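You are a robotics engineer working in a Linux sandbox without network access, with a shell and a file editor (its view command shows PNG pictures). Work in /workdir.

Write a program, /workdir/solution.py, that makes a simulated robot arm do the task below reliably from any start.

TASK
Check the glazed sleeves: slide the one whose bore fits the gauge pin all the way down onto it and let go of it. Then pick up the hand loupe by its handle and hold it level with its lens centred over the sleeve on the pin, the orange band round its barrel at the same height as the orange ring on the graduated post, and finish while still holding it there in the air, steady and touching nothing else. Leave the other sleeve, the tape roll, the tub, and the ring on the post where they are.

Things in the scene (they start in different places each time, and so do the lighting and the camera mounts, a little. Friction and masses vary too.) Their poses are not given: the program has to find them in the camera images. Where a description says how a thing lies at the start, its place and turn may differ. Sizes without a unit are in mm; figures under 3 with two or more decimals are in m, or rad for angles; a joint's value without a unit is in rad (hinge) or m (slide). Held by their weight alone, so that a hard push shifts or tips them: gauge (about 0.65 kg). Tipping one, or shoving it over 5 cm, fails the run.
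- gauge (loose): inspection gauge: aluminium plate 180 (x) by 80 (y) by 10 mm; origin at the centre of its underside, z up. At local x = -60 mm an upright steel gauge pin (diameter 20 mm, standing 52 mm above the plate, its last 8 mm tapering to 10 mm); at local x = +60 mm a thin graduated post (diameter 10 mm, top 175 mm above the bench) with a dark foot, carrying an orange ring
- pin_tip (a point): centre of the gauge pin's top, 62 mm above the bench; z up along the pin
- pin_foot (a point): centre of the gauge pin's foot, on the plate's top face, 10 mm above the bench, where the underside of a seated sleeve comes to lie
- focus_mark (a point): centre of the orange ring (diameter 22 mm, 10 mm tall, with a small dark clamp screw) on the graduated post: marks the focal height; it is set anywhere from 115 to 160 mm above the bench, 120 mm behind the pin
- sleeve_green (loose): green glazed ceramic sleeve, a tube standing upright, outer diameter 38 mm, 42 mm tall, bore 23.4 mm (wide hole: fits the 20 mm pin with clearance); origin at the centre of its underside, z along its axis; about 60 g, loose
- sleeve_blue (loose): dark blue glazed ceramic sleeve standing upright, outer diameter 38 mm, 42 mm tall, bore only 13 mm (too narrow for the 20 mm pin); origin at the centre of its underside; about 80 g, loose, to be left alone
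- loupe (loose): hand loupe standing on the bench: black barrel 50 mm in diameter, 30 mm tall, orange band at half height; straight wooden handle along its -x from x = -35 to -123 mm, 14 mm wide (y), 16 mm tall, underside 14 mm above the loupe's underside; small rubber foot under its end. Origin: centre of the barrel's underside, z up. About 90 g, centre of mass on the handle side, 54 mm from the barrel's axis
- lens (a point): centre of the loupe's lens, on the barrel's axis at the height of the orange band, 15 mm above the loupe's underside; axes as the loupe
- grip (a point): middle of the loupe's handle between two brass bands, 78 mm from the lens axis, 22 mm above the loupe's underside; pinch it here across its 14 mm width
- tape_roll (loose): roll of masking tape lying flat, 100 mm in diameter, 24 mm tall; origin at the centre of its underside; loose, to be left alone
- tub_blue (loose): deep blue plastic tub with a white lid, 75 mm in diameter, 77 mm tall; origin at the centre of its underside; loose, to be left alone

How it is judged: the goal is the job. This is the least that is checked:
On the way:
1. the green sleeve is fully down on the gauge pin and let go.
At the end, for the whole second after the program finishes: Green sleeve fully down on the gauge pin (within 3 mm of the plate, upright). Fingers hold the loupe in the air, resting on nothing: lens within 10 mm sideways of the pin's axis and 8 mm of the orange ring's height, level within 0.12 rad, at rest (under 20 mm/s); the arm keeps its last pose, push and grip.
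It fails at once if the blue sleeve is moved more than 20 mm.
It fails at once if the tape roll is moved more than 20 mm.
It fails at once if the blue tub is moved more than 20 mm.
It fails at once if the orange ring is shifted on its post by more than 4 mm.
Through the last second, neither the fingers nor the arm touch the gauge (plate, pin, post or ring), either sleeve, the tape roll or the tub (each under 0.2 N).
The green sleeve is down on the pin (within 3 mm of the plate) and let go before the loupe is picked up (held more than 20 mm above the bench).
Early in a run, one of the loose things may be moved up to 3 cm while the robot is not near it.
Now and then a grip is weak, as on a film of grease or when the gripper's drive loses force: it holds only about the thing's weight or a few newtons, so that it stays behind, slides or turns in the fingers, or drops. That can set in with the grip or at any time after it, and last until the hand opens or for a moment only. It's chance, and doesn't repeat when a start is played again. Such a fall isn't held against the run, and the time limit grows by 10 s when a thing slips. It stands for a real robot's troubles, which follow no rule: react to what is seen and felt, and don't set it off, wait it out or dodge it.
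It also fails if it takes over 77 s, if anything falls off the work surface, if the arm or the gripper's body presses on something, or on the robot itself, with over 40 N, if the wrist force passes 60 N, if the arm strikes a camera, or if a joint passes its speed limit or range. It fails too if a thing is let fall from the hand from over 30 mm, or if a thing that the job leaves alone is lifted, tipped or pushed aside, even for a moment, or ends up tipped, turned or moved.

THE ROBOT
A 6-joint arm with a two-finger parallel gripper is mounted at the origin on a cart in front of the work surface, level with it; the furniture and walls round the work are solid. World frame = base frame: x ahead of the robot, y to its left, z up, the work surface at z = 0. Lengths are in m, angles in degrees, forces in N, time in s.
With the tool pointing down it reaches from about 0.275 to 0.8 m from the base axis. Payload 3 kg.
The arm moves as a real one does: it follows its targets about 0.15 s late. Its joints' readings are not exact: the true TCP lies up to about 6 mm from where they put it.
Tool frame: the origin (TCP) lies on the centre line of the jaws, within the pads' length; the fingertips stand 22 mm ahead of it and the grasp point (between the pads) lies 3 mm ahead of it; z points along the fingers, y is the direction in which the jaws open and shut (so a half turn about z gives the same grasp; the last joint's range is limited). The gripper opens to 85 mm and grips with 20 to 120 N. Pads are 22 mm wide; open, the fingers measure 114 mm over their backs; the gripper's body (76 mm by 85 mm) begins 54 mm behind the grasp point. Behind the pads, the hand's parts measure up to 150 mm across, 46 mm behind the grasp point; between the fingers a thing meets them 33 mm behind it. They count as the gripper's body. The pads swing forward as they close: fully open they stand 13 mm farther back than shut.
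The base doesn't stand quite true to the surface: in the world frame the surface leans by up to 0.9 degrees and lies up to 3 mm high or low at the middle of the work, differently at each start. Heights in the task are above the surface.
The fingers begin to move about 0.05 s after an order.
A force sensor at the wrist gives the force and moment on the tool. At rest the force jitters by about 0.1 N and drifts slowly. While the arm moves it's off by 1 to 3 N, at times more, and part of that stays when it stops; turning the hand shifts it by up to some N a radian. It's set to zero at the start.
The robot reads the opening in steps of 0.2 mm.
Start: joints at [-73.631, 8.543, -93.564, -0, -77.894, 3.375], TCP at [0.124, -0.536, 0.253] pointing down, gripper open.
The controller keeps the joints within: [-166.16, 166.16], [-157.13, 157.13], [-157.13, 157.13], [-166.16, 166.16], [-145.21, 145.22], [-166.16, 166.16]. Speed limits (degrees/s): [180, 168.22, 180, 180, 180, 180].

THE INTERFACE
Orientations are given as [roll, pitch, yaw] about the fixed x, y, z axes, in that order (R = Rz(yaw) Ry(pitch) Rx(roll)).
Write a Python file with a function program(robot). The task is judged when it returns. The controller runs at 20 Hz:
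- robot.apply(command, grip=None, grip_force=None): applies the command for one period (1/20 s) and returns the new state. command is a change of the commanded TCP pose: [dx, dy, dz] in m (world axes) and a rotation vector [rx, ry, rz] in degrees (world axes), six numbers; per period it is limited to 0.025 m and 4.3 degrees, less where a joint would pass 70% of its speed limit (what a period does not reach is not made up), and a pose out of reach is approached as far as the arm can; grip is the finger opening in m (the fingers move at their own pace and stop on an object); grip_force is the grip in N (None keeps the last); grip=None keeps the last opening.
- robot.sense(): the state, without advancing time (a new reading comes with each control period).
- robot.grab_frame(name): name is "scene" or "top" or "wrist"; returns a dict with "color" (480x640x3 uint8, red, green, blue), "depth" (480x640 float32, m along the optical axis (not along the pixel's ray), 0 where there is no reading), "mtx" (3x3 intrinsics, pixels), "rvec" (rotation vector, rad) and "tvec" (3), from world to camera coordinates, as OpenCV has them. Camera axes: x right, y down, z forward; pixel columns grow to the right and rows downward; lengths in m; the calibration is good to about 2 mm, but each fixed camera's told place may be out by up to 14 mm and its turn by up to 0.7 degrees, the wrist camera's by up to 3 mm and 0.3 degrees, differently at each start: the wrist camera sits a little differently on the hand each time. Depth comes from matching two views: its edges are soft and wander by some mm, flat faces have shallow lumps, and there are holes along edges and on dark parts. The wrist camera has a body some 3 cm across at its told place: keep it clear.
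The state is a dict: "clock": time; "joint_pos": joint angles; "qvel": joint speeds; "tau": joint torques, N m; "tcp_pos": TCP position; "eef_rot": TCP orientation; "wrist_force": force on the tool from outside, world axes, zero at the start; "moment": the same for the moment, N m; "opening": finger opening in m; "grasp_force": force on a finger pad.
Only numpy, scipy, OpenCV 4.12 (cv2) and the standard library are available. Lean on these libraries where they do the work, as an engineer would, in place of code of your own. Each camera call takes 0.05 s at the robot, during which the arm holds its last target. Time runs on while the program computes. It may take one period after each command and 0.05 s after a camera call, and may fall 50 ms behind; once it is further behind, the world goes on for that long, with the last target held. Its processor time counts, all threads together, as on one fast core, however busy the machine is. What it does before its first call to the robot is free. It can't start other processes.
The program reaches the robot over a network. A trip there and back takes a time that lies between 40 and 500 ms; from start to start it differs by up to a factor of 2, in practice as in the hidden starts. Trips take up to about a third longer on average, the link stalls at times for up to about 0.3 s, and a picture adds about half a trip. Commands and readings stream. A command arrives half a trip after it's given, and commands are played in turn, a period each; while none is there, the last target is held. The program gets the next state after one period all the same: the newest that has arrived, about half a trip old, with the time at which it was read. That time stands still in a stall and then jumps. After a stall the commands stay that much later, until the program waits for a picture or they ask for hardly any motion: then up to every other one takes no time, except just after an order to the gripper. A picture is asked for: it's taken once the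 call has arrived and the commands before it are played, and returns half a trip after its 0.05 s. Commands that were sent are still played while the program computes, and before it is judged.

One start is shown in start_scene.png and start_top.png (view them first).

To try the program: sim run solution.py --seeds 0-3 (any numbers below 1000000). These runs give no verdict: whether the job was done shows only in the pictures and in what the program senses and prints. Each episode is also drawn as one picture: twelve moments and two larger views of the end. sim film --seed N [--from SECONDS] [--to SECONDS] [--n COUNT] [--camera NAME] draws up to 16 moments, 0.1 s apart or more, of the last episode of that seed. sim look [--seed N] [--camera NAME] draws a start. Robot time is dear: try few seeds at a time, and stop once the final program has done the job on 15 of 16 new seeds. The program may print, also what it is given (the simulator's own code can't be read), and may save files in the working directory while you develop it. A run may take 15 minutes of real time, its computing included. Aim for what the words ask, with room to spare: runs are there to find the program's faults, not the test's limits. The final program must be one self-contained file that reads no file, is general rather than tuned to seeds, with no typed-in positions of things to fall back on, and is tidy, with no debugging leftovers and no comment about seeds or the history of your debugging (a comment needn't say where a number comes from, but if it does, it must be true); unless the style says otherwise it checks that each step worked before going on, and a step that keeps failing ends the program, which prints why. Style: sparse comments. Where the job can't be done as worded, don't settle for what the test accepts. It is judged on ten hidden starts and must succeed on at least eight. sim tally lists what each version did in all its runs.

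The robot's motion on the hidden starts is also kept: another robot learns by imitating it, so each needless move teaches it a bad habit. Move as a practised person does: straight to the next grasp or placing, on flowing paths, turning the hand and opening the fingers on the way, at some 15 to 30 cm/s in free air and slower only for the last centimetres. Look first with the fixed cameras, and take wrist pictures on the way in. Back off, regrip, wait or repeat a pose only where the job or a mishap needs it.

View /workdir/start_scene.png

View /workdir/start_top.png

```bash
cd /workdir; ls -la; sim --help; sim run --help; sim look --help; sim film --help; nproc; python3 -V
```

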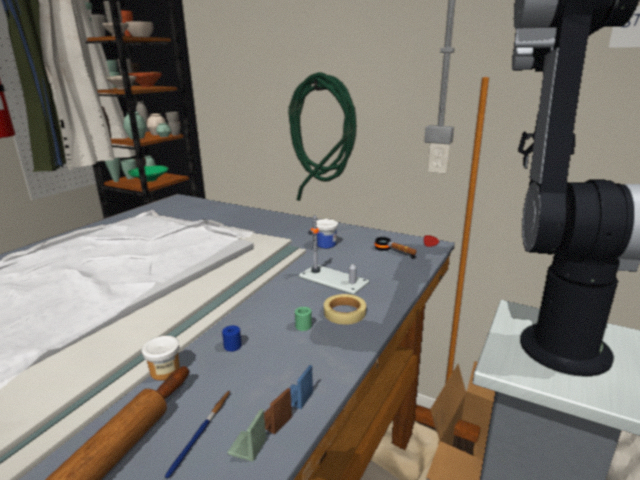

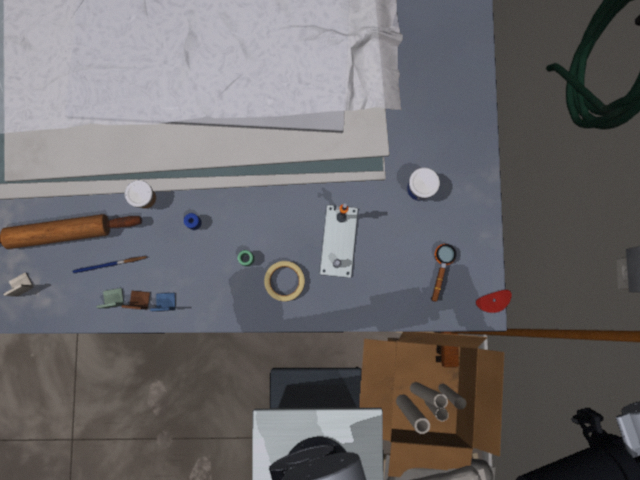

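```text
total 908
drwxr-xr-x  3 agent agent   4096 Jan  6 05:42 .
drwxr-xr-x 23 root  root    4096 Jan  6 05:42 ..
drwxr-xr-x  2 agent agent   4096 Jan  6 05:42 pics
-rw-r--r--  1 agent agent 507387 Jan  1  1970 start_scene.png
-rw-r--r--  1 agent agent 406898 Jan  1  1970 start_top.png
usage: sim [-h] {run,look,film,tally} ...

positional arguments:
  {run,look,film,tally}

options:
  -h, --help            show this help message and exit
usage: sim run [-h] [--seeds SEEDS] [--film] program

positional arguments:
  program

options:
  -h, --help     show this help message and exit
  --seeds SEEDS
  --film
usage: sim look [-h] [--seed SEED] [--camera CAMERA]

options:
  -h, --help       show this help message and exit
  --seed SEED
  --camera CAMERA
usage: sim film [-h] [--seed SEED] [--from START] [--to STOP] [--n N]
                [--camera CAMERA]

options:
  -h, --help       show this help message and exit
  --seed SEED
  --from START
  --to STOP
  --n N
  --camera CAMERA
4
Python 3.13.15
```

```bash
cd /workdir; for s in 1 2 3 4 5 6; do sim look --seed $s --camera top; done; sim look --seed 1 --camera wrist; sim look --seed 1; ls pics; python3 -c "import cv2,scipy,matplotlib;print(1)"
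```

```text
picture: /workdir/pics/look_1.png
picture: /workdir/pics/look_2.png
picture: /workdir/pics/look_3.png
picture: /workdir/pics/look_4.png
picture: /workdir/pics/look_5.png
picture: /workdir/pics/look_6.png
picture: /workdir/pics/look_7.png
picture: /workdir/pics/look_8.png
look_1.png
look_2.png
look_3.png
look_4.png
look_5.png
look_6.png
look_7.png
look_8.png
Traceback (most recent call last):
  File "<string>", line 1, in <module>
    import cv2,scipy,matplotlib;print(1)
    ^^^^^^^^^^^^^^^^^^^^^^^^^^^
ModuleNotFoundError: No module named 'matplotlib'
```

```bash
cd /workdir; python3 -c "
import cv2,numpy as np
I=[cv2.imread(f'pics/look_{i}.png') for i in range(1,9)]
print([i.shape for i in I])
cv2.imwrite('m.png',np.vstack([np.hstack(I[i:i+2]) for i in (0,2,4,6)]))"
```

View /workdir/m.png

```text
[(480, 640, 3), (480, 640, 3), (480, 640, 3), (480, 640, 3), (480, 640, 3), (480, 640, 3), (480, 640, 3), (480, 640, 3)]
```

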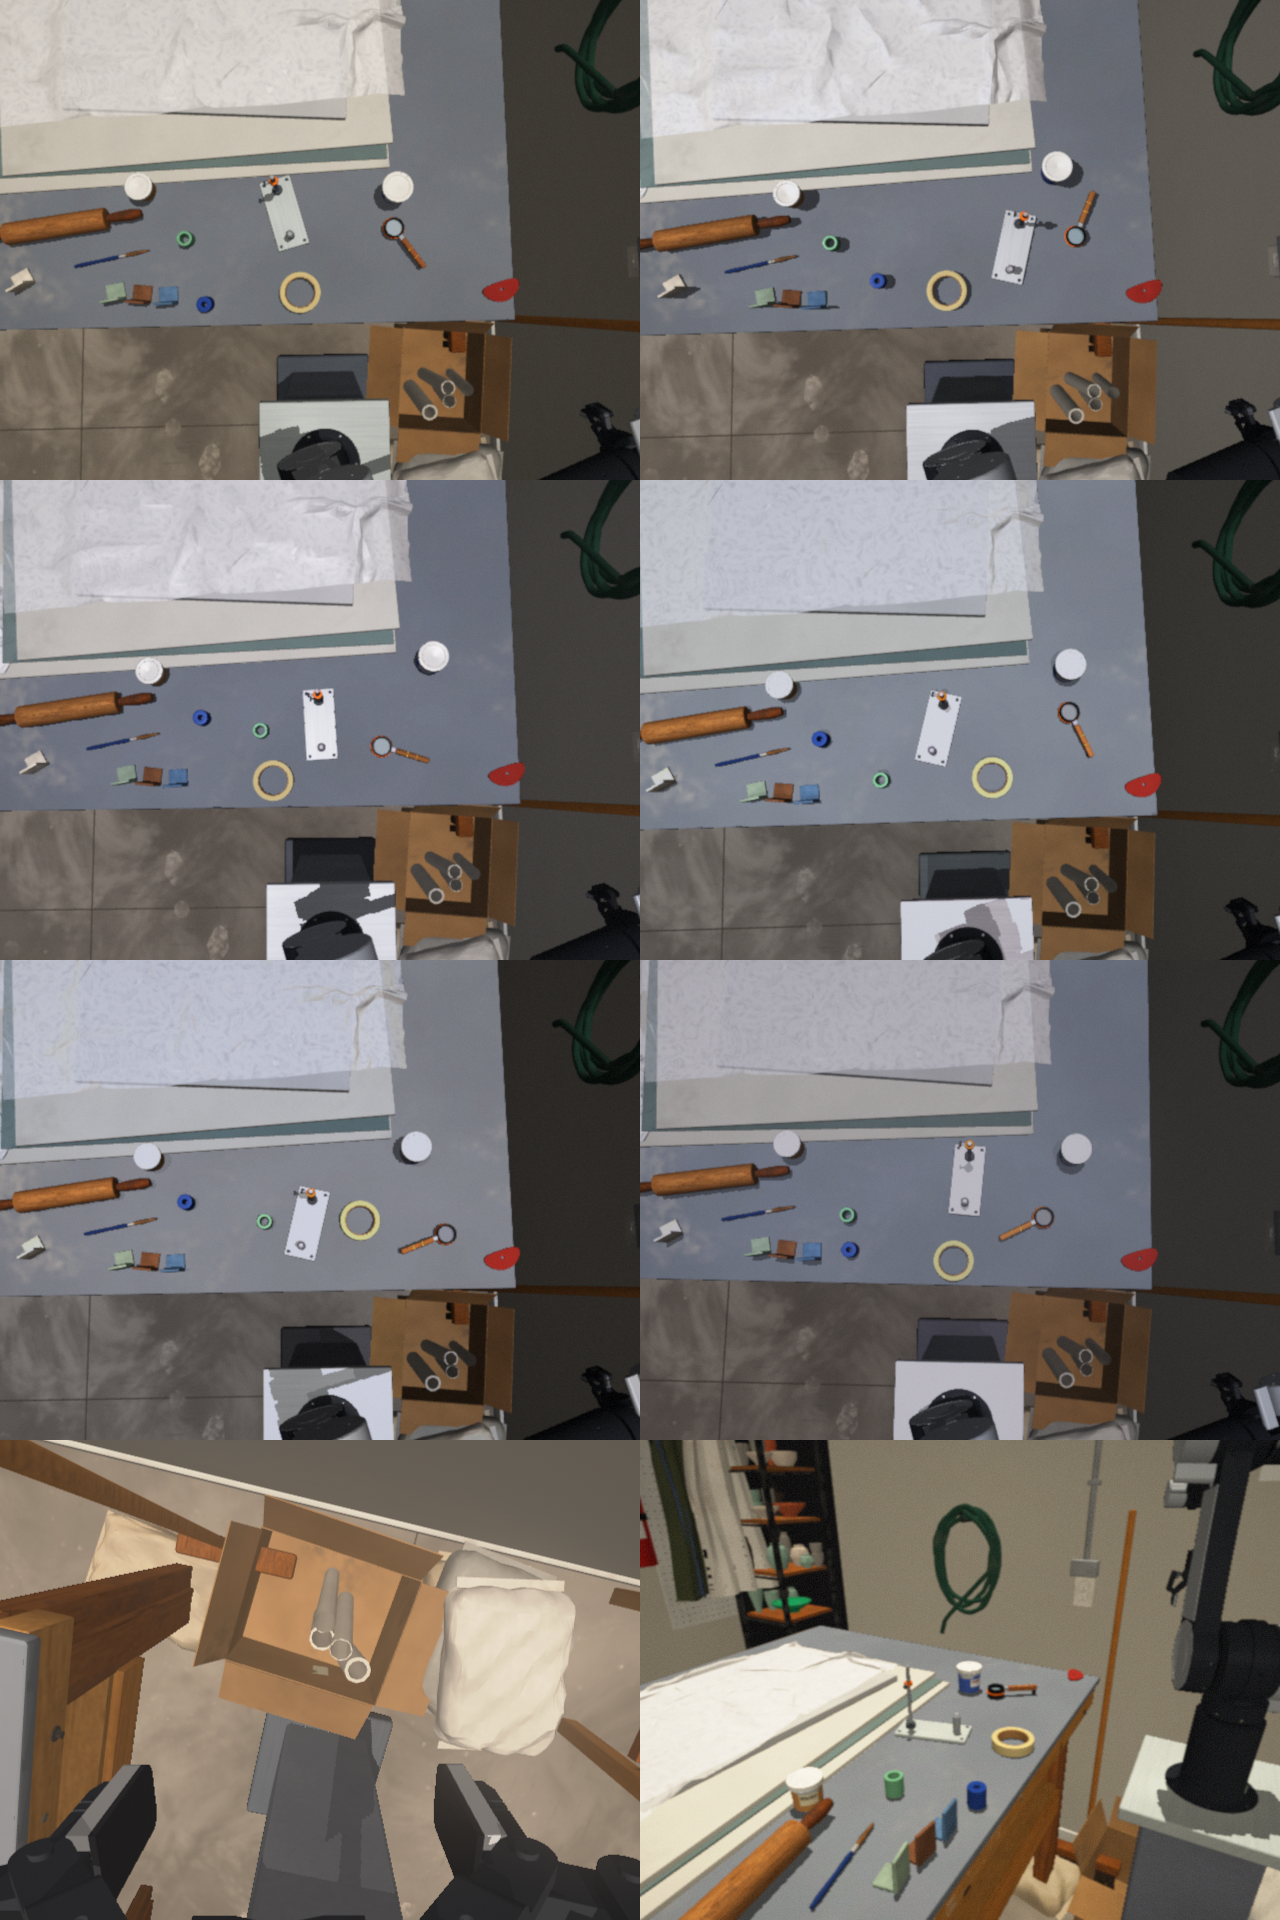

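```bash
cd /workdir; mkdir -p d; cat > probe0.py <<'E'
import pickle,numpy as np,time,os
def program(robot):
    s=robot.sense(); print(s)
    D={'s':s}
    for n in ('top','scene','wrist'):
        D[n]=robot.grab_frame(n); print(n,robot.sense()['clock'],D[n]['mtx'],D[n]['rvec'],D[n]['tvec'],D[n].keys())
    for i in range(8): print(robot.apply([0]*6)['clock'])
    k=len([f for f in os.listdir('/workdir/d') if f.startswith('p0')])
    pickle.dump(D,open(f'/workdir/d/p0_{k}.pk','wb'))
E
sim run probe0.py --seeds 1-3; ls d
```

```text
seed 1: ran (2.78 s)
  peaks (forces smoothed over 0.04 s; joint_speed as a share of its limit): {'wrist_N': 0.02, 'joint_speed': 0.0}
  printed:
    {'clock': 0.0, 'joint_pos': array([-7.36314454e+01,  8.57189983e+00, -9.35952024e+01,  4.13571446e-03,
           -7.78937101e+01,  3.37495015e+00]), 'qvel': array([-0.0326812 ,  0.04434509, -0.17783738, -0.00234613,  0.24895517,
            0.13036785]), 'tau': array([ 3.09572710e-01, -2.51930184e+01,  2.54360371e+01, -6.77179835e-01,
            3.00748610e-02,  6.43371714e-03]), 'tcp_pos': array([ 0.1236382 , -0.53569223,  0.25274921]), 'eef_rot': array([-1.79999544e+02,  6.09449027e-02, -7.70072648e+01]), 'wrist_force': array([0., 0., 0.]), 'moment': array([0.00879702, 0.00586434, 0.00331481]), 'grasp_force': 0.0, 'opening': 0.08535999999999999}
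    top 0.2333 [[567.95070886   0.         325.1122843 ]
     [  0.         567.95070886 240.07032198]
     [  0.           0.           1.        ]] [ 2.16397602 -2.20533448  0.08174323] [0.01677606 0.53335571 1.38087824] dict_keys(['color', 'depth', 'mtx', 'rvec', 'tvec'])
    scene 0.5417 [[444.02560063   0.         323.17337461]
     [  0.         444.02560063 244.54667129]
     [  0.           0.           1.        ]] [ 0.617996   -2.35388847  1.52192328] [0.51356986 0.20409581 0.9070594 ] dict_keys(['color', 'depth', 'mtx', 'rvec', 'tvec'])
    wrist 0.8917 [[478.74390084   0.         318.28556284]
     [  0.         478.74390084 234.07179603]
     [  0.           0.           1.        ]] [-0.34659004  3.05185867  0.46436075] [-0.00569232  0.48679273  0.54293757] dict_keys(['color', 'depth', 'mtx', 'rvec', 'tvec'])
    0.9333
    0.975
    1.0417
    1.0917
    1.125
    1.1667
    1.2333
    1.2833
seed 2: ran (3.11 s)
  peaks (forces smoothed over 0.04 s; joint_speed as a share of its limit): {'wrist_N': 0.03, 'joint_speed': 0.0}
  printed:
    {'clock': 0.0, 'joint_pos': array([-7.36297004e+01,  8.57170757e+00, -9.35949756e+01,  4.79752122e-03,
           -7.78943413e+01,  3.37531345e+00]), 'qvel': array([-0.0453277 , -0.07323618,  0.07271596,  0.06936524,  0.17340901,
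           -0.12102204]), 'tau': array([-1.68822847e-01, -2.50209411e+01,  2.54873972e+01, -7.17438409e-01,
            3.76884090e-02, -4.92752235e-03]), 'tcp_pos': array([ 0.12365725, -0.5356859 ,  0.25275243]), 'eef_rot': array([-1.79998911e+02,  6.11947017e-02, -7.70060219e+01]), 'wrist_force': array([0., 0., 0.]), 'moment': array([-0.00013504,  0.00127801,  0.00096374]), 'grasp_force': 0.0, 'opening': 0.08535999999999999}
    top 0.2833 [[567.95070886   0.         325.1122843 ]
     [  0.         567.95070886 240.07032198]
     [  0.           0.           1.        ]] [ 2.12113945 -2.18920171  0.1033519 ] [0.02140772 0.56348764 1.39693298] dict_keys(['color', 'depth', 'mtx', 'rvec', 'tvec'])
    scene 0.7083 [[444.02560063   0.         323.17337461]
     [  0.         444.02560063 244.54667129]
     [  0.           0.           1.        ]] [ 0.59705307 -2.36562206  1.50899339] [0.47065513 0.19588939 0.91388464] dict_keys(['color', 'depth', 'mtx', 'rvec', 'tvec'])
    wrist 1.1333 [[478.74390084   0.         318.28556284]
     [  0.         478.74390084 234.07179603]
     [  0.           0.           1.        ]] [-0.34661978  3.05185664  0.4643616 ] [-0.00568867  0.48679229  0.54293743] dict_keys(['color', 'depth', 'mtx', 'rvec', 'tvec'])
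    1.1833
    1.2333
    1.2917
    1.3417
    1.3917
    1.4417
    1.4917
    1.5417
seed 3: ran (3.03 s)
  peaks (forces smoothed over 0.04 s; joint_speed as a share of its limit): {'wrist_N': 0.02, 'joint_speed': 0.0}
  printed:
    {'clock': 0.0, 'joint_pos': array([-7.36296491e+01,  8.57191440e+00, -9.35953259e+01,  4.89471235e-03,
           -7.78930357e+01,  3.37470259e+00]), 'qvel': array([-0.08863194,  0.09054009,  0.02481941,  0.06414729, -0.046071  ,
           -0.09830836]), 'tau': array([-3.92361704e-01, -2.52826480e+01,  2.54053699e+01, -7.30079765e-01,
            2.03339488e-02, -9.45196818e-04]), 'tcp_pos': array([ 0.12365938, -0.53568965,  0.25274735]), 'eef_rot': array([-1.79998772e+02,  6.04532466e-02, -7.70053802e+01]), 'wrist_force': array([0., 0., 0.]), 'moment': array([-0.0069254 ,  0.00108471,  0.00527941]), 'grasp_force': 0.0, 'opening': 0.08535999999999999}
    top 0.2917 [[567.95070886   0.         325.1122843 ]
     [  0.         567.95070886 240.07032198]
     [  0.           0.           1.        ]] [ 2.15103604 -2.17774005  0.11361049] [1.29039972e-03 5.52574099e-01 1.38981774e+00] dict_keys(['color', 'depth', 'mtx', 'rvec', 'tvec'])
    scene 0.675 [[444.02560063   0.         323.17337461]
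     [  0.         444.02560063 244.54667129]
     [  0.           0.           1.        ]] [ 0.61580505 -2.33651607  1.54265605] [0.48562721 0.21713938 0.91292698] dict_keys(['color', 'depth', 'mtx', 'rvec', 'tvec'])
    wrist 1.0667 [[478.74390084   0.         318.28556284]
     [  0.         478.74390084 234.07179603]
     [  0.           0.           1.        ]] [-0.34663263  3.05185594  0.46436215] [-0.00568707  0.48679316  0.54293729] dict_keys(['color', 'depth', 'mtx', 'rvec', 'tvec'])
    1.1167
    1.1667
    1.2167
    1.2667
    1.3
    1.35
    1.4167
    1.4583
seed 1 drawn, picture: /workdir/pics/film_3_1.png
seed 2 drawn, picture: /workdir/pics/film_3_2.png
seed 3 drawn, picture: /workdir/pics/film_3_3.png
3 run
p0_0.pk
p0_1.pk
p0_2.pk
```

```bash
cd /workdir; cat > u.py <<'E'
import numpy as np,cv2,pickle
from scipy.spatial.transform import Rotation as Rot
np.set_printoptions(precision=4,suppress=True,linewidth=150)
def cloud(f):
    R=cv2.Rodrigues(np.array(f['rvec'],float))[0];t=np.array(f['tvec']).ravel();K=f['mtx']
    v,u=np.mgrid[:480,:640];d=f['depth']
    P=np.stack([(u-K[0,2])/K[0,0]*d,(v-K[1,2])/K[1,1]*d,d],-1)
    return (P-t)@R,R,-R.T@t
def hmap(f,lo=-.02,hi=.1):
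    P,_,_=cloud(f);z=np.clip((P[...,2]-lo)/(hi-lo),0,1)
    im=cv2.applyColorMap((z*255).astype(np.uint8),cv2.COLORMAP_TURBO);im[f['depth']==0]=0
    return im
E
python3 -c "
from u import *
D=pickle.load(open('d/p0_0.pk','rb'))
s=D['s'];Rt=Rot.from_euler('xyz',s['eef_rot'],degrees=True).as_matrix()
for n in ('top','scene','wrist'):
    P,R,c=cloud(D[n]);print(n,c,R)
print(Rt);print('cam in tool',Rt.T@(c-s['tcp_pos']));print(Rt.T@R.T)
a=np.vstack([D['top']['color'][150:340,100:540,::-1],hmap(D['top'])[150:340,100:540]])
b=np.vstack([D['scene']['color'][200:390,100:540,::-1],hmap(D['scene'])[200:390,100:540]])
cv2.imwrite('m.png',cv2.resize(np.vstack([a,b]),None,fx=3,fy=3,interpolation=cv2.INTER_NEAREST))
P,_,_=cloud(D['top'])
for p in [(185,239),(205,303),(290,236),(273,182),(394,228),(300,292),(330,325),(510,320),(250,180)]: print(p,P[p[1],p[0]])
"
```

View /workdir/m.png

```text
top [0.431  0.0097 1.4162] [[-0.019  -0.9998  0.0008]
 [-0.9971  0.0189 -0.0733]
 [ 0.0732 -0.0022 -0.9973]]
scene [0.0872 0.9002 0.557 ] [[-0.8724 -0.4887  0.0044]
 [-0.2046  0.357  -0.9114]
 [ 0.4439 -0.7961 -0.4115]]
wrist [ 0.1355 -0.6115  0.3735] [[-0.9745 -0.2244  0.0012]
 [-0.2139  0.9304  0.2976]
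 [-0.0679  0.2897 -0.9547]]
[[ 0.2248 -0.9744 -0.0002]
 [-0.9744 -0.2248  0.001 ]
 [-0.0011 -0.     -1.    ]]
cam in tool [ 0.0764  0.0055 -0.1208]
[[-0.0004 -0.955  -0.2965]
 [ 1.     -0.0008  0.0011]
 [-0.0012 -0.2965  0.955 ]]
(185, 239) [0.5443 0.3568 0.0002]
(205, 303) [0.3852 0.3009 0.0308]
(290, 236) [0.431  0.0097 1.4162]
(273, 182) [0.6618 0.124  0.1252]
(394, 228) [ 0.5611 -0.1652  0.0101]
(300, 292) [ 0.4069  0.0715 -0.0024]
(330, 325) [0.431  0.0097 1.4162]
(510, 320) [0.431  0.0097 1.4162]
(250, 180) [ 0.6916  0.1939 -0.007 ]
```

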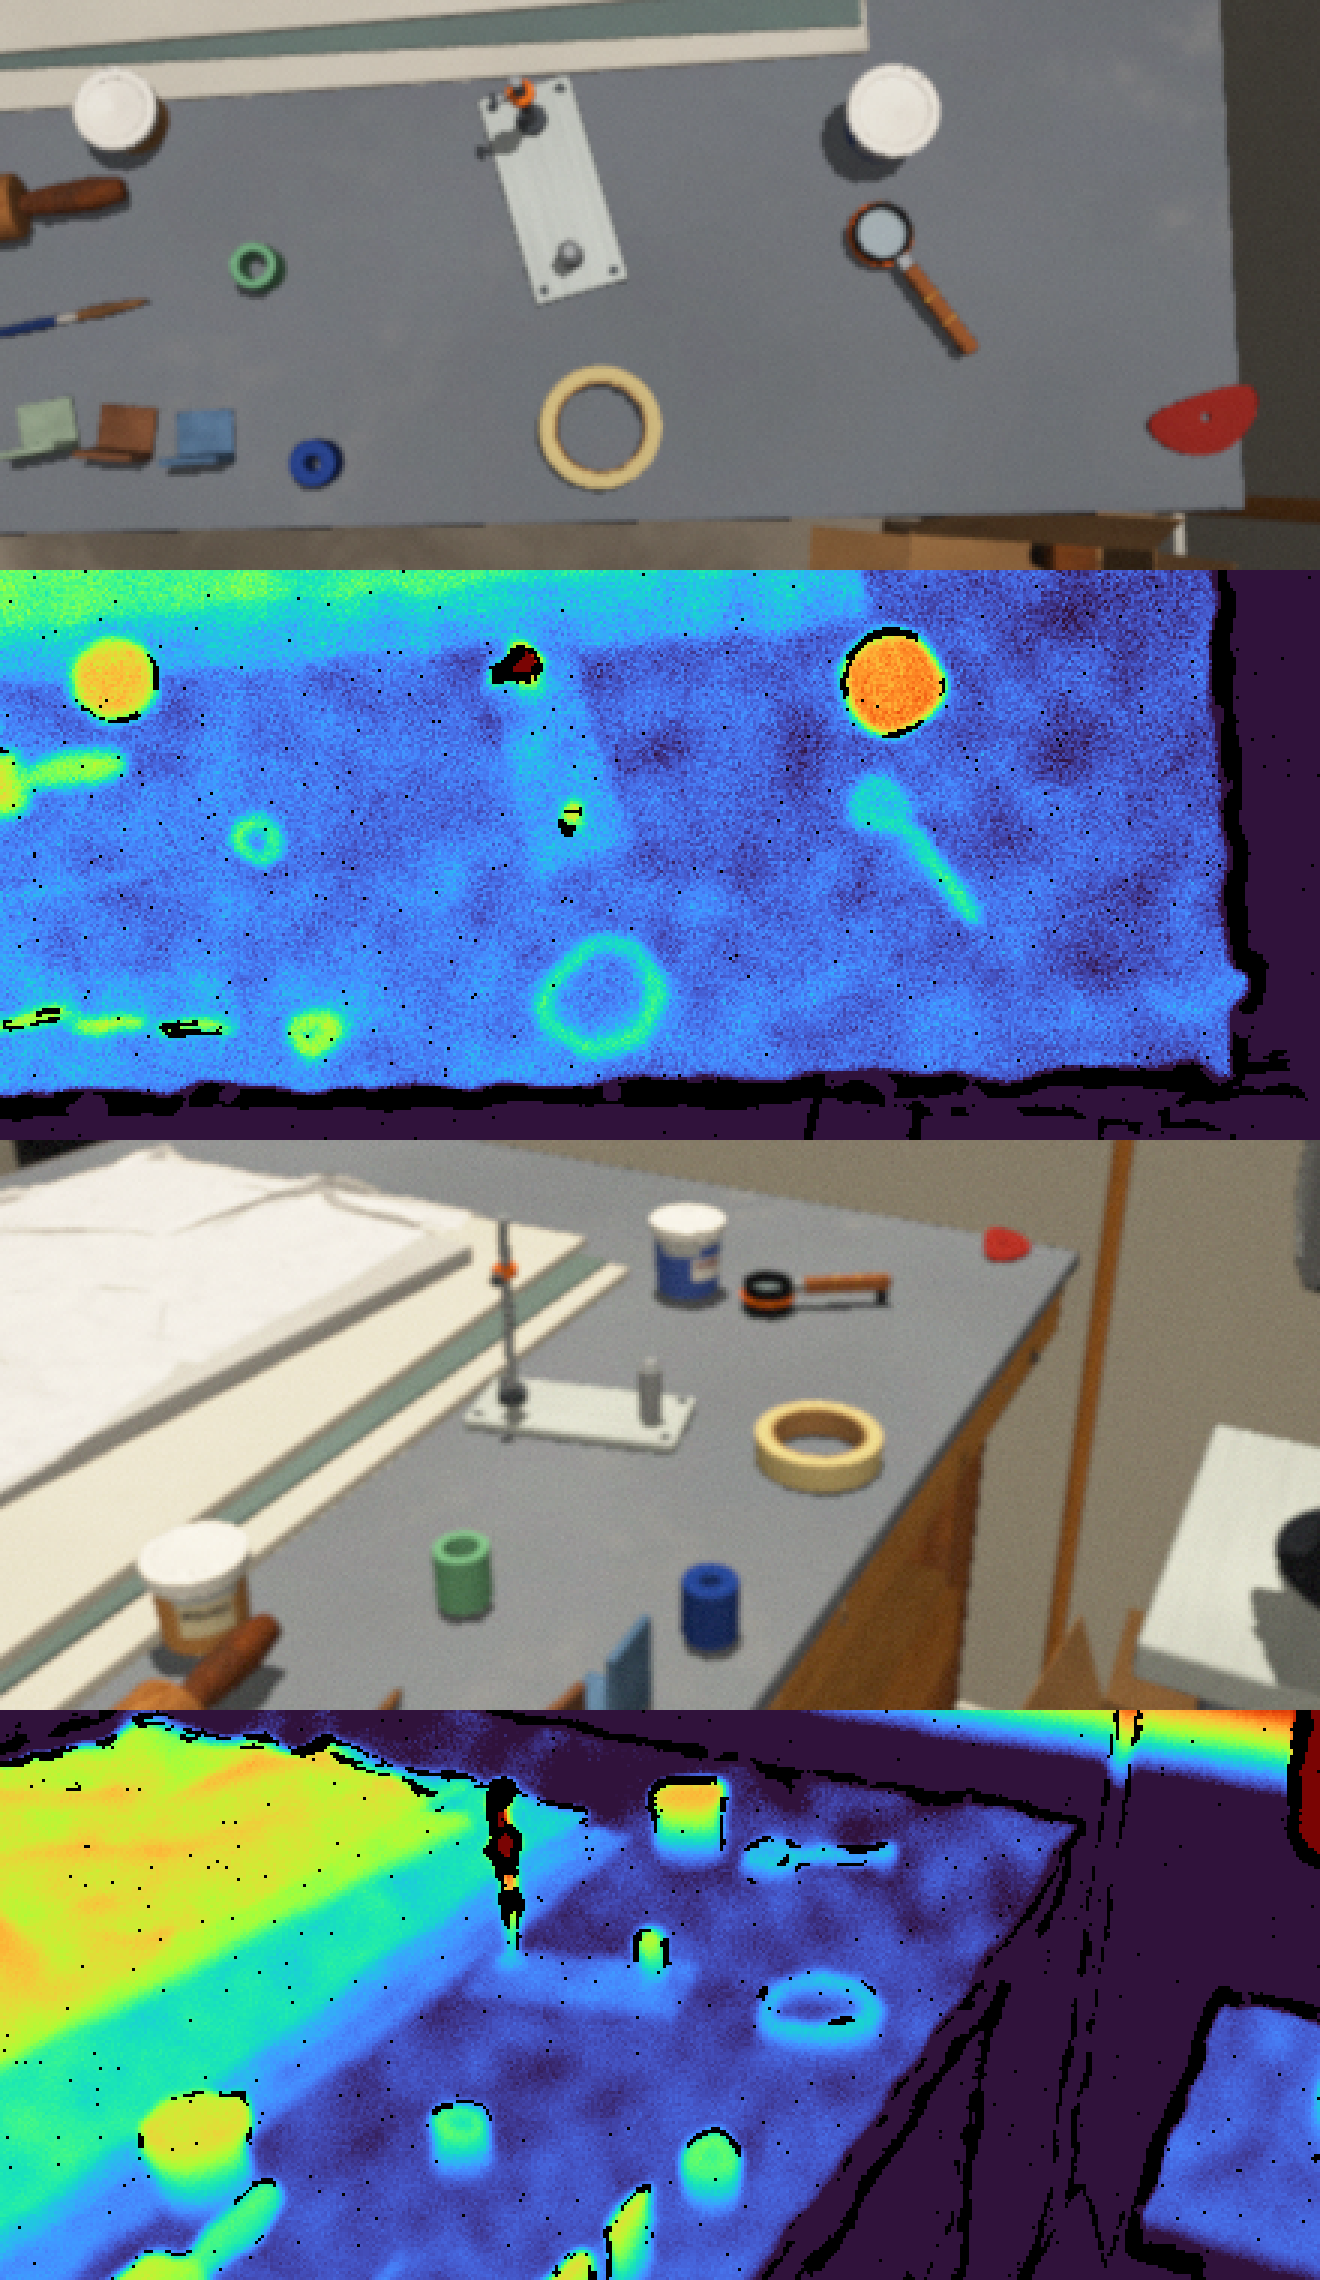

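```bash
cd /workdir; cat > probe1.py <<'E'
import pickle,numpy as np,time,os
from scipy.spatial.transform import Rotation as Rot
def program(robot):
    s=robot.sense(); p=s['tcp_pos'].copy(); yaw=s['eef_rot'][2]; F=[];L=[]
    def go(q,y,v=.25,settle=0):
        nonlocal p,yaw
        q=np.array(q);n=int(max(np.linalg.norm(q-p)/v*1.3,abs(y-yaw)/50,.5)*20)
        t=np.linspace(0,1,n+1);t=3*t*t-2*t**3
        for d in np.diff(t):
            s=robot.apply([*((q-p)*d),0,0,(y-yaw)*d]);L.append(s)
        p=q;yaw=y
        for i in range(settle): L.append(robot.apply([0]*6))
    def pic(n='wrist'):
        f=robot.grab_frame(n);f['s']=robot.sense();f['cmd']=(p.copy(),yaw);F.append(f);print(n,f['s']['clock'],p,f['s']['tcp_pos'],f['s']['eef_rot'],f['s']['wrist_force'],f['s']['joint_pos'])
    go([.42,-.2,.25],-55);go([.52,.09,.25],-55);pic()
    go([.53,.347,.12],-55);pic();pic()
    go([.53,.347,.08],-55);pic()
    go([.53,.13,.12],-55);pic();pic('scene');pic('top')
    go([.53,.10,.17],-55);pic()
    go([.49,-.2,.12],35);pic();pic('scene')
    go([.49,-.2,.07],35);pic()
    pickle.dump((F,L),open('/workdir/d/p1.pk','wb'))
E
sim run probe1.py --seeds 1; python3 -c "
from u import *
F,L=pickle.load(open('d/p1.pk','rb'))
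W=[f for f in F if f['mtx'][0,0]>470 and f['mtx'][0,0]<500]
W=[W[i] for i in (0,1,3,4,5,6,7)]
for f in W: print(f['depth'][f['depth']>0].min())
T=[np.hstack([f['color'][...,::-1],hmap(f)]) for f in W]
cv2.imwrite('m.png',np.vstack(T[:4]));cv2.imwrite('m2.png',np.vstack(T[4:]+[np.hstack([F[5]['color'],F[9]['color']])[...,::-1]]))
"
```

View /workdir/m.png

View /workdir/m2.png

```text
seed 1: ran (14.73 s, 0.05 s of it while the program computed)
  peaks (forces smoothed over 0.04 s; joint_speed as a share of its limit): {'wrist_N': 1.13, 'joint_speed': 0.56}
  printed:
    wrist 4.1083 [0.52 0.09 0.25] [0.52022945 0.08910035 0.25028527] [-1.79871040e+02 -4.61614362e-02 -5.49214103e+01] [ 0.6354747   0.6644238  -0.30749253] [ 1.32309672e+01  5.21689650e+00 -9.75450267e+01  5.27828911e-03
     -7.71012009e+01  6.81511534e+01]
    wrist 5.9 [0.53  0.347 0.12 ] [0.52917024 0.34595799 0.12027347] [ 1.79873549e+02  2.90226044e-03 -5.49156542e+01] [-0.11192397  0.61697393 -0.1957822 ] [ 3.61071395e+01  2.68404619e+01 -8.68190319e+01  5.62696506e-03
     -6.64668857e+01  9.10205381e+01]
    wrist 6.225 [0.53  0.347 0.12 ] [0.52990874 0.34673049 0.12072735] [ 1.79999132e+02  4.58092787e-03 -5.50009446e+01] [0.0060727  0.34102977 0.06905374] [ 3.61245180e+01  2.68674043e+01 -8.67258495e+01  5.01638121e-03
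     -6.64075239e+01  9.11234548e+01]
    wrist 7.0667 [0.53  0.347 0.08 ] [0.53007436 0.34684052 0.08096976] [ 1.79943553e+02  2.98021638e-03 -5.50006211e+01] [ 0.26827499 -0.10102165 -0.37957224] [ 3.61239628e+01  2.95466872e+01 -8.80060698e+01  4.60801702e-03
     -6.25036208e+01  9.11224529e+01]
    wrist 8.5 [0.53 0.13 0.12] [0.53067532 0.13204318 0.11999908] [-1.79845837e+02 -4.60046503e-02 -5.50541638e+01] [ 0.37123221 -0.1636197   0.12515094] [ 1.73636129e+01  1.48546825e+01 -1.02363361e+02  3.05534507e-03
     -6.26210995e+01  7.24163136e+01]
    scene 8.8167 [0.53 0.13 0.12] [0.53009872 0.13029043 0.12015519] [-1.79991190e+02  1.57244983e-03 -5.49573127e+01] [-0.01269148  0.15652605  0.17809134] [ 1.72049897e+01  1.48171714e+01 -1.02388682e+02  4.71779555e-03
     -6.27862414e+01  7.21601453e+01]
    top 9.15 [0.53 0.13 0.12] [0.53002223 0.12985569 0.12036415] [ 1.79992696e+02  6.25583479e-03 -5.49923795e+01] [0.21628057 0.27209007 0.15887023] [ 1.71639487e+01  1.47896303e+01 -1.02395497e+02  4.17816073e-03
     -6.28237415e+01  7.21544193e+01]
    wrist 10.0 [0.53 0.1  0.17] [0.53008522 0.10002397 0.1700087 ] [-1.79914135e+02 -2.90504926e-02 -5.50858574e+01] [0.4103909  0.13383235 0.24467933] [ 1.41230412e+01  1.06372746e+01 -1.01099390e+02  3.57655630e-03
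     -6.81727495e+01  6.92075497e+01]
    wrist 12.125 [ 0.49 -0.2   0.12] [ 0.48936187 -0.19894191  0.12468888] [ 1.79965685e+02 -3.03879171e-02  3.44934446e+01] [ 0.36012153  0.44295154 -0.17964529] [-1.86134205e+01  1.20070981e+01 -1.05167244e+02  4.16393808e-03
     -6.27799716e+01 -5.31087591e+01]
    scene 12.45 [ 0.49 -0.2   0.12] [ 0.48986978 -0.19990624  0.12121303] [-1.79989066e+02  3.56208997e-03  3.50217965e+01] [0.04219543 0.54121839 0.39613044] [-1.86949287e+01  1.24166291e+01 -1.05129479e+02  4.05851957e-03
     -6.24648133e+01 -5.37186014e+01]
    wrist 13.2917 [ 0.49 -0.2   0.07] [ 0.48979973 -0.20027637  0.07108302] [-1.79904517e+02  6.55082421e-02  3.49859827e+01] [ 0.19169531  0.9308426  -0.32178182] [-1.87354486e+01  1.65138663e+01 -1.06751921e+02  4.40643193e-03
     -5.68499487e+01 -5.37237900e+01]
seed 1 drawn, picture: /workdir/pics/film_4_1.png
1 run
0.0747801
0.074604884
0.07484508
0.07458354
0.0747423
0.07482998
0.07465074
```

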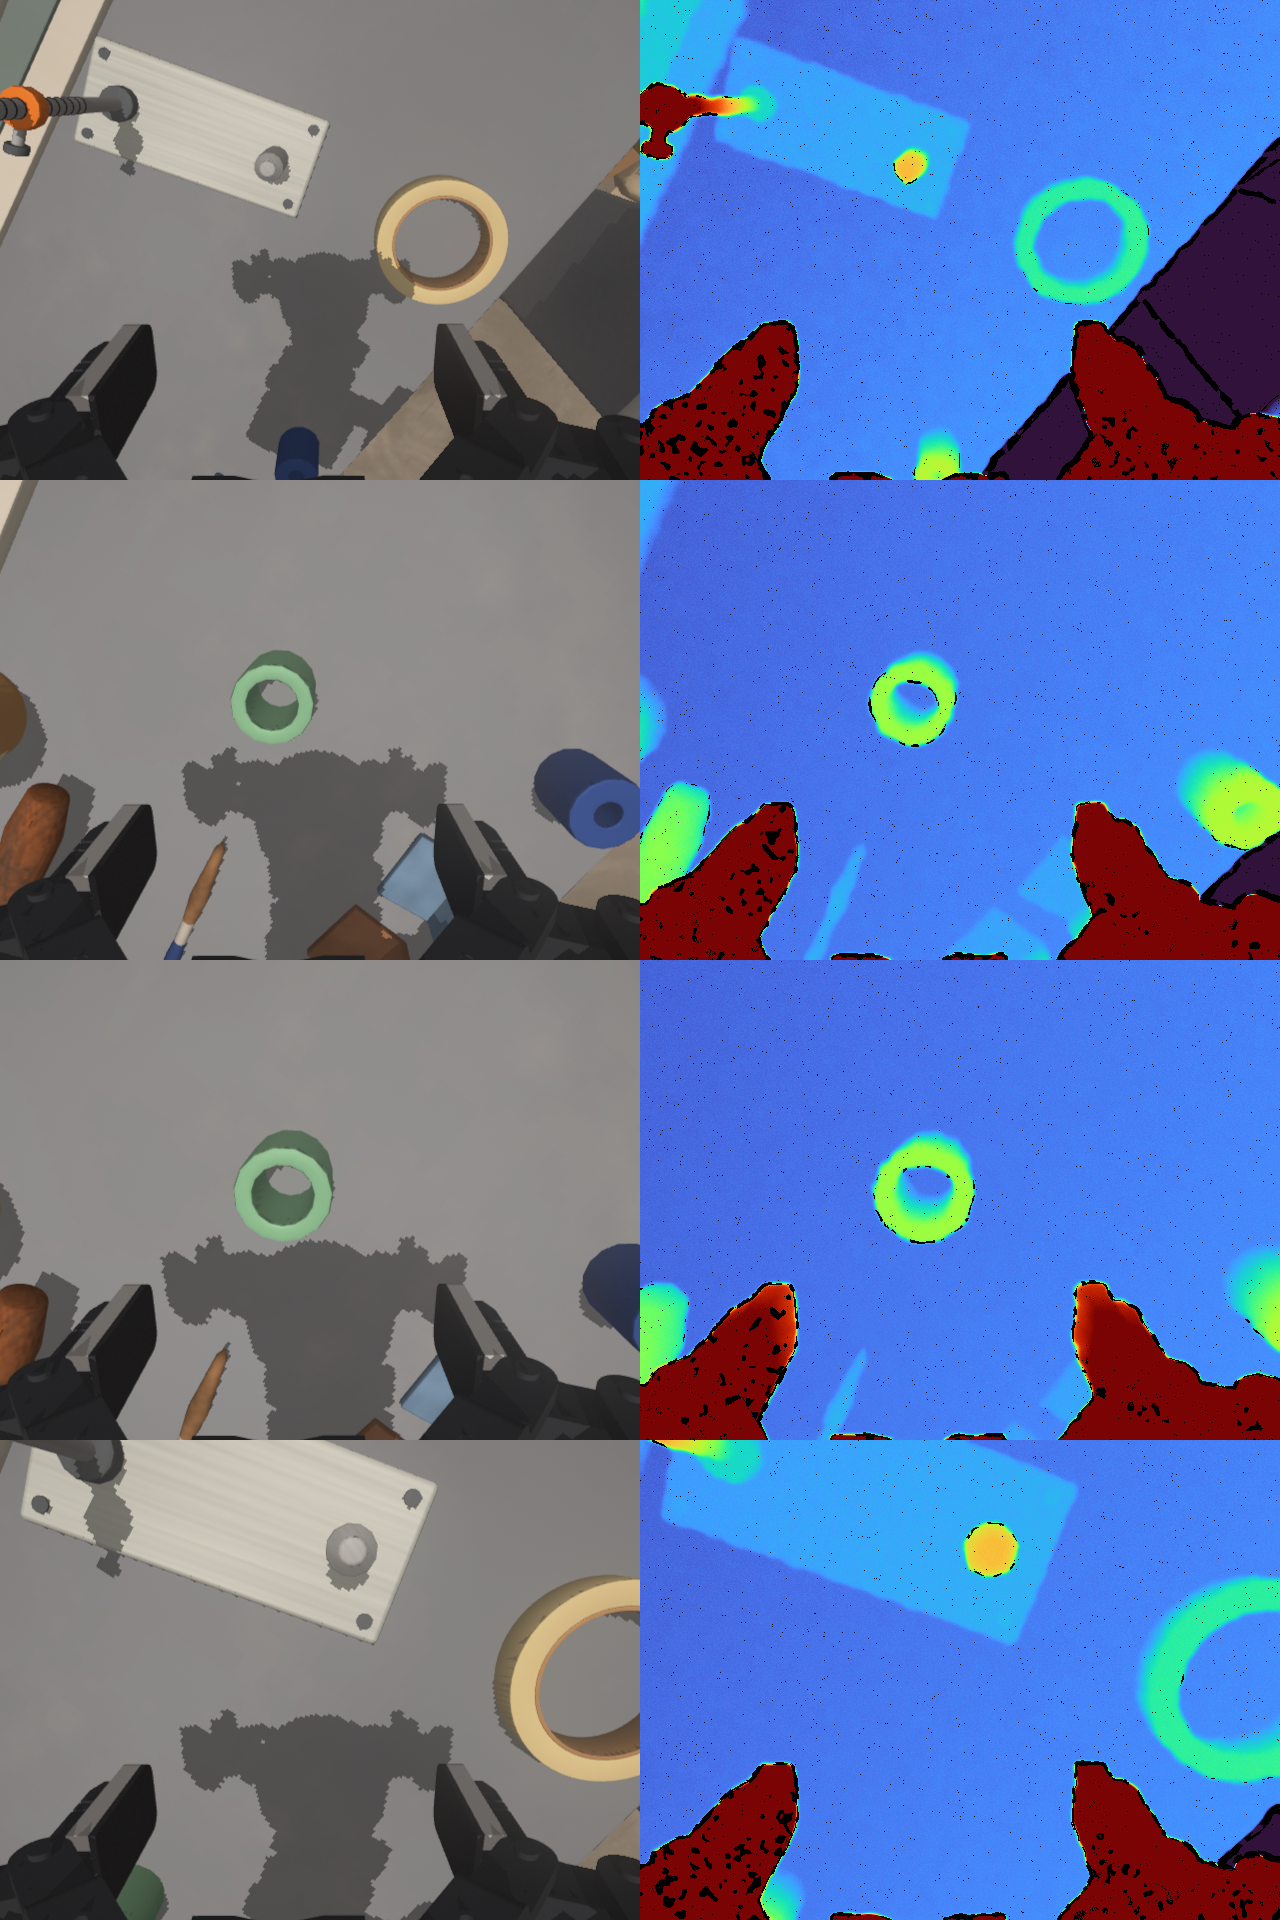

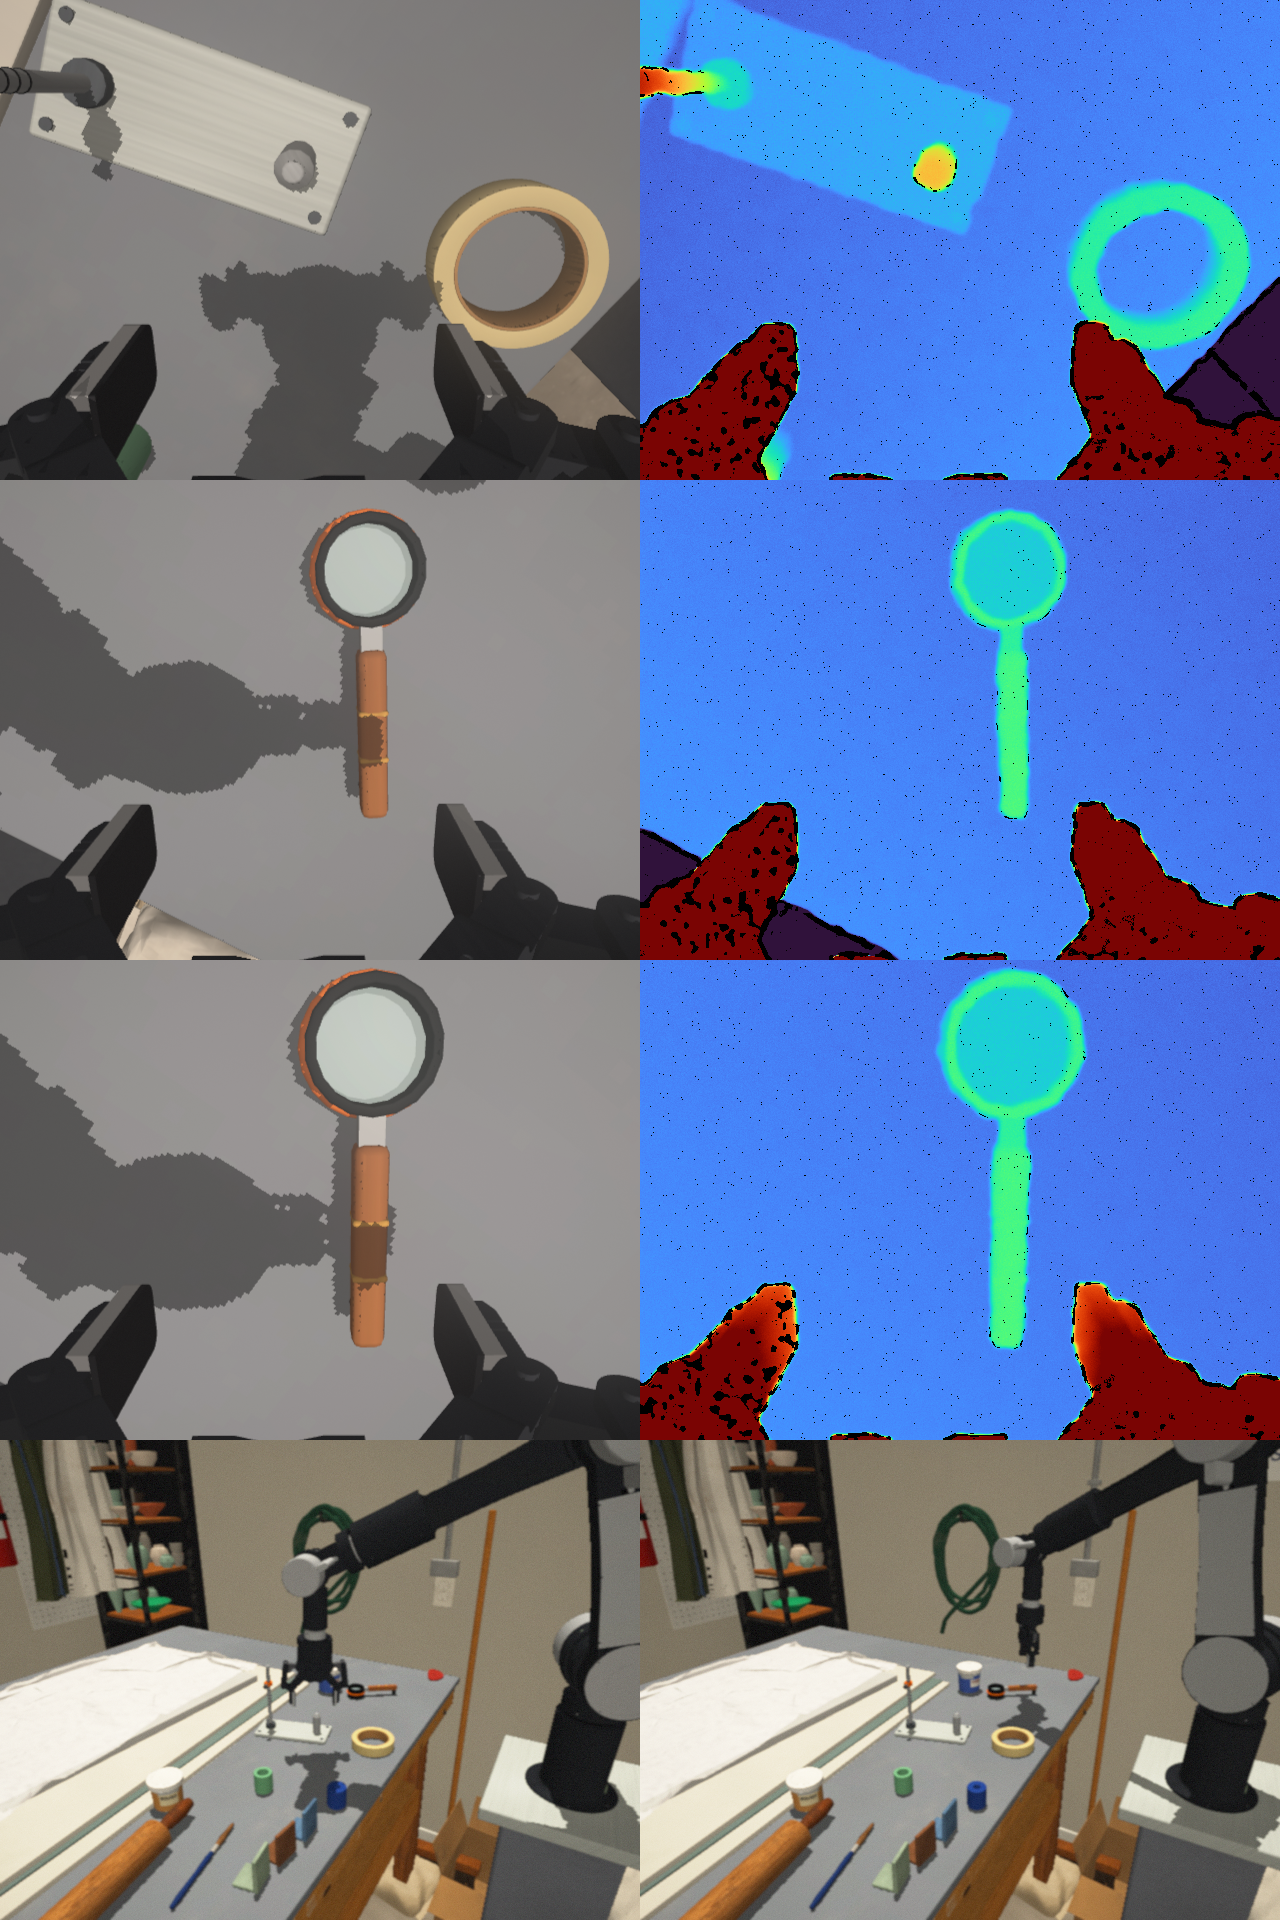

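```bash
cd /workdir; cat > a.py <<'E'
from u import *
F,L=pickle.load(open('d/p1.pk','rb'))
def plane(P):
    Q=P.reshape(-1,3)[::7];Q=Q[(abs(Q[:,2])<.03)&(Q[:,0]>.3)&(Q[:,0]<.68)&(abs(Q[:,1])<.5)]
    A=np.c_[Q[:,:2]-[.55,.08],np.ones(len(Q))];c=np.array([0,0,np.median(Q[:,2])])
    for t in (.01,.006,.004,.003,.002,.002):
        m=abs(A@c-Q[:,2])<t;c=np.linalg.lstsq(A[m],Q[m,2],rcond=None)[0]
    return c,np.std((A@c-Q[:,2])[m])
for f in F:
    P,R,c=cloud(f);pl,sd=plane(P);h=P[...,2]-((P[...,:2]-[.55,.08])@pl[:2]+pl[2])
    Rt=Rot.from_euler('xyz',f['s']['eef_rot'],degrees=True).as_matrix()
    print(f['cmd'],np.degrees(pl[:2]),pl[2]*1e3,sd*1e3,'tcp',c-Rt@[0.0764,0.0055,-0.1208]-f['cmd'][0])
    for nm,q,r,h0,h1 in (('pin',(.55,.085),.03,.055,.07),('sl',(.545,.35),.04,.038,.05),('ring',(.665,.125),.04,.1,.17),('plate',(.6,.1),.02,.005,.02)):
        m=(np.linalg.norm(P[...,:2]-q,axis=-1)<r)&(h>h0)&(h<h1)&(f['depth']>0)
        if m.sum()>5: print('    ',nm,m.sum(),P[m].mean(0)*1e3,np.percentile(h[m],[50,90])*1e3)
for s in L[60:110:2]: print(s['clock'],s['tcp_pos'],s['wrist_force'],s['moment'])
E
python3 a.py
```

```text
(array([0.52, 0.09, 0.25]), -55) [-1.344   0.0554] -2.122828936807772 0.7697200914447573 tcp [-0.0024 -0.0081  0.0007]
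     pin 492 [554.4301  76.7647  57.5059] [60.0096 62.2314]
     ring 2422 [668.7192 112.0278 125.8594] [132.9868 143.0522]
     plate 2205 [600.1457  99.7772   6.7342] [10.0026 11.0232]
(array([0.53 , 0.347, 0.12 ]), -55) [-1.3113 -0.1811] -1.9761444189169979 0.6795058904460662 tcp [-0.0014 -0.008   0.0037]
     sl 2912 [550.9568 332.9802  38.4261] [41.4486 42.4406]
(array([0.53 , 0.347, 0.12 ]), -55) [-1.3085 -0.1876] -1.9332334834121712 0.6726988297956985 tcp [-0.0002 -0.0004  0.0006]
     sl 2947 [550.6707 333.1816  38.4843] [41.4795 42.4986]
(array([0.53 , 0.347, 0.08 ]), -55) [-1.3105 -0.1823] -2.000714463250078 0.654137366616475 tcp [0.0008 0.0004 0.0096]
     sl 4154 [550.5538 332.8965  38.496 ] [41.5258 42.5056]
(array([0.53, 0.13, 0.12]), -55) [-1.3412 -0.0226] -2.310685582142144 0.667349396816062 tcp [ 0.0007  0.013  -0.0024]
     pin 1678 [555.707   77.5138  57.1228] [59.9361 62.0733]
     plate 6061 [600.1904  99.6732   6.5201] [10.0064 10.9183]
(array([0.53, 0.13, 0.12]), -55) [-0.4225  0.3463] -11.302582294560146 1.0752554511451846 tcp [-0.4821  0.8359  0.3162]
     sl 6 [547.0174 324.0154  28.4133] [38.1924 38.354 ]
     ring 24 [684.7151 106.6119 112.3202] [126.2508 129.2102]
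     plate 98 [598.2842 101.1028  -0.2105] [11.2906 12.845 ]
(array([0.53, 0.13, 0.12]), -55) [-0.9072  0.4601] -3.7481017541728567 1.1303840523044342 tcp [-0.1383 -0.0546  1.1754]
     ring 43 [664.5309 124.6727 121.8183] [128.3669 143.9869]
     plate 187 [600.2376 100.2086   5.9452] [10.0992 14.2215]
(array([0.53, 0.1 , 0.17]), -55) [-1.3393  0.0263] -2.2297649538665967 0.6974118624246894 tcp [-0.001   0.0054 -0.0106]
     pin 976 [555.1574  76.7463  57.2594] [60.0196 62.0347]
     plate 3952 [600.1124  99.7246   6.5463] [ 9.955 10.834]
(array([ 0.49, -0.2 ,  0.12]), 35) [-1.24    0.2737] -0.9979995433190029 0.6750946477201417 tcp [0.0011 0.0049 0.0059]
(array([ 0.49, -0.2 ,  0.12]), 35) [-0.5135  0.3481] -11.514922500361354 1.0963792657192282 tcp [-0.4685  1.0609  0.3162]
     ring 21 [681.7166 106.5651 114.4637] [128.7415 132.0831]
     plate 101 [598.8905 100.3999  -0.1435] [11.8188 13.945 ]
(array([ 0.49, -0.2 ,  0.07]), 35) [-1.25    0.2655] -1.0647818793105763 0.6437023792439055 tcp [ 0.0008 -0.0002  0.0115]
2.9667 [ 0.4393 -0.1502  0.2503] [-0.6118 -0.2141  0.1318] [-0.0241  0.0107  0.0092]
3.0583 [ 0.4459 -0.129   0.2503] [-0.1563 -0.82   -0.5481] [-0.0106 -0.002  -0.0019]
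3.1583 [ 0.4533 -0.1034  0.2504] [ 0.5625 -0.6274 -0.0774] [-0.0093  0.0322  0.018 ]
3.2583 [ 0.4625 -0.0764  0.2509] [ 0.6272  0.5429 -0.4702] [-0.0013  0.0053  0.0061]
3.3583 [ 0.4723 -0.0488  0.251 ] [-1.0966  0.0666 -0.228 ] [0.0005 0.0072 0.0058]
3.4583 [ 0.4818 -0.0212  0.2511] [0.0075 0.1161 0.5571] [-0.0006 -0.0107 -0.0027]
3.5667 [0.4916 0.0073 0.2511] [-0.6411  0.1008 -1.1891] [ 0.0098  0.0005 -0.0026]
3.6583 [0.4993 0.0296 0.2511] [ 0.0358  0.4098 -0.8823] [ 0.0229 -0.0038  0.0047]
3.7667 [0.5072 0.0527 0.251 ] [ 0.4756  1.0169 -0.4036] [0.0264 0.0012 0.0037]
4.2083 [0.5205 0.0897 0.2504] [ 0.2733  0.0953 -0.196 ] [0.0036 0.0103 0.0109]
4.3 [0.5207 0.0898 0.2505] [ 0.024   0.2551 -0.0522] [-0.0036  0.0118 -0.0056]
4.3833 [0.5208 0.0898 0.2507] [ 0.137   0.2936 -0.1015] [-0.0067  0.0163 -0.0018]
4.4833 [0.5205 0.0914 0.25  ] [ 0.1508 -0.2945  0.3539] [-0.044  -0.0059  0.0138]
4.6083 [0.519  0.1    0.2456] [ 0.2511 -0.6757  0.8282] [-0.0415  0.0394  0.0099]
4.7 [0.5203 0.1124 0.2393] [ 0.8245 -1.1655 -0.3089] [-0.036 -0.009 -0.009]
4.8 [0.521  0.1302 0.2297] [ 0.164  -0.192   0.6037] [-0.0354 -0.0019 -0.001 ]
4.8917 [0.5217 0.1496 0.22  ] [ 0.3346 -0.2899 -0.273 ] [-0.0317 -0.0059 -0.0059]
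5.0 [0.5228 0.1753 0.2071] [-0.575  -0.6454  0.8672] [-0.0089  0.0024  0.0021]
5.1083 [0.5239 0.203  0.1931] [0.2462 0.1647 0.13  ] [-0.0096 -0.0056  0.0044]
5.2083 [0.5249 0.2293 0.1799] [ 0.3741  0.3763 -0.2194] [-0.0054  0.0071 -0.0005]
5.2917 [0.5256 0.251  0.1689] [-0.4417 -0.5052 -0.1906] [0.0062 0.0011 0.0032]
5.3833 [0.5264 0.2738 0.1573] [-0.2753 -0.3027 -1.0571] [0.0194 0.0085 0.0099]
5.5 [0.5272 0.3001 0.1438] [ 0.0252 -0.1535  0.0029] [ 0.0131  0.0012 -0.003 ]
6.275 [0.53   0.3468 0.1208] [-0.1342  0.1928  0.1747] [ 0.0021  0.0107 -0.0151]
6.35 [0.53   0.3468 0.1208] [-0.1799  0.094  -0.1831] [-0.0068  0.0013 -0.0092]
```

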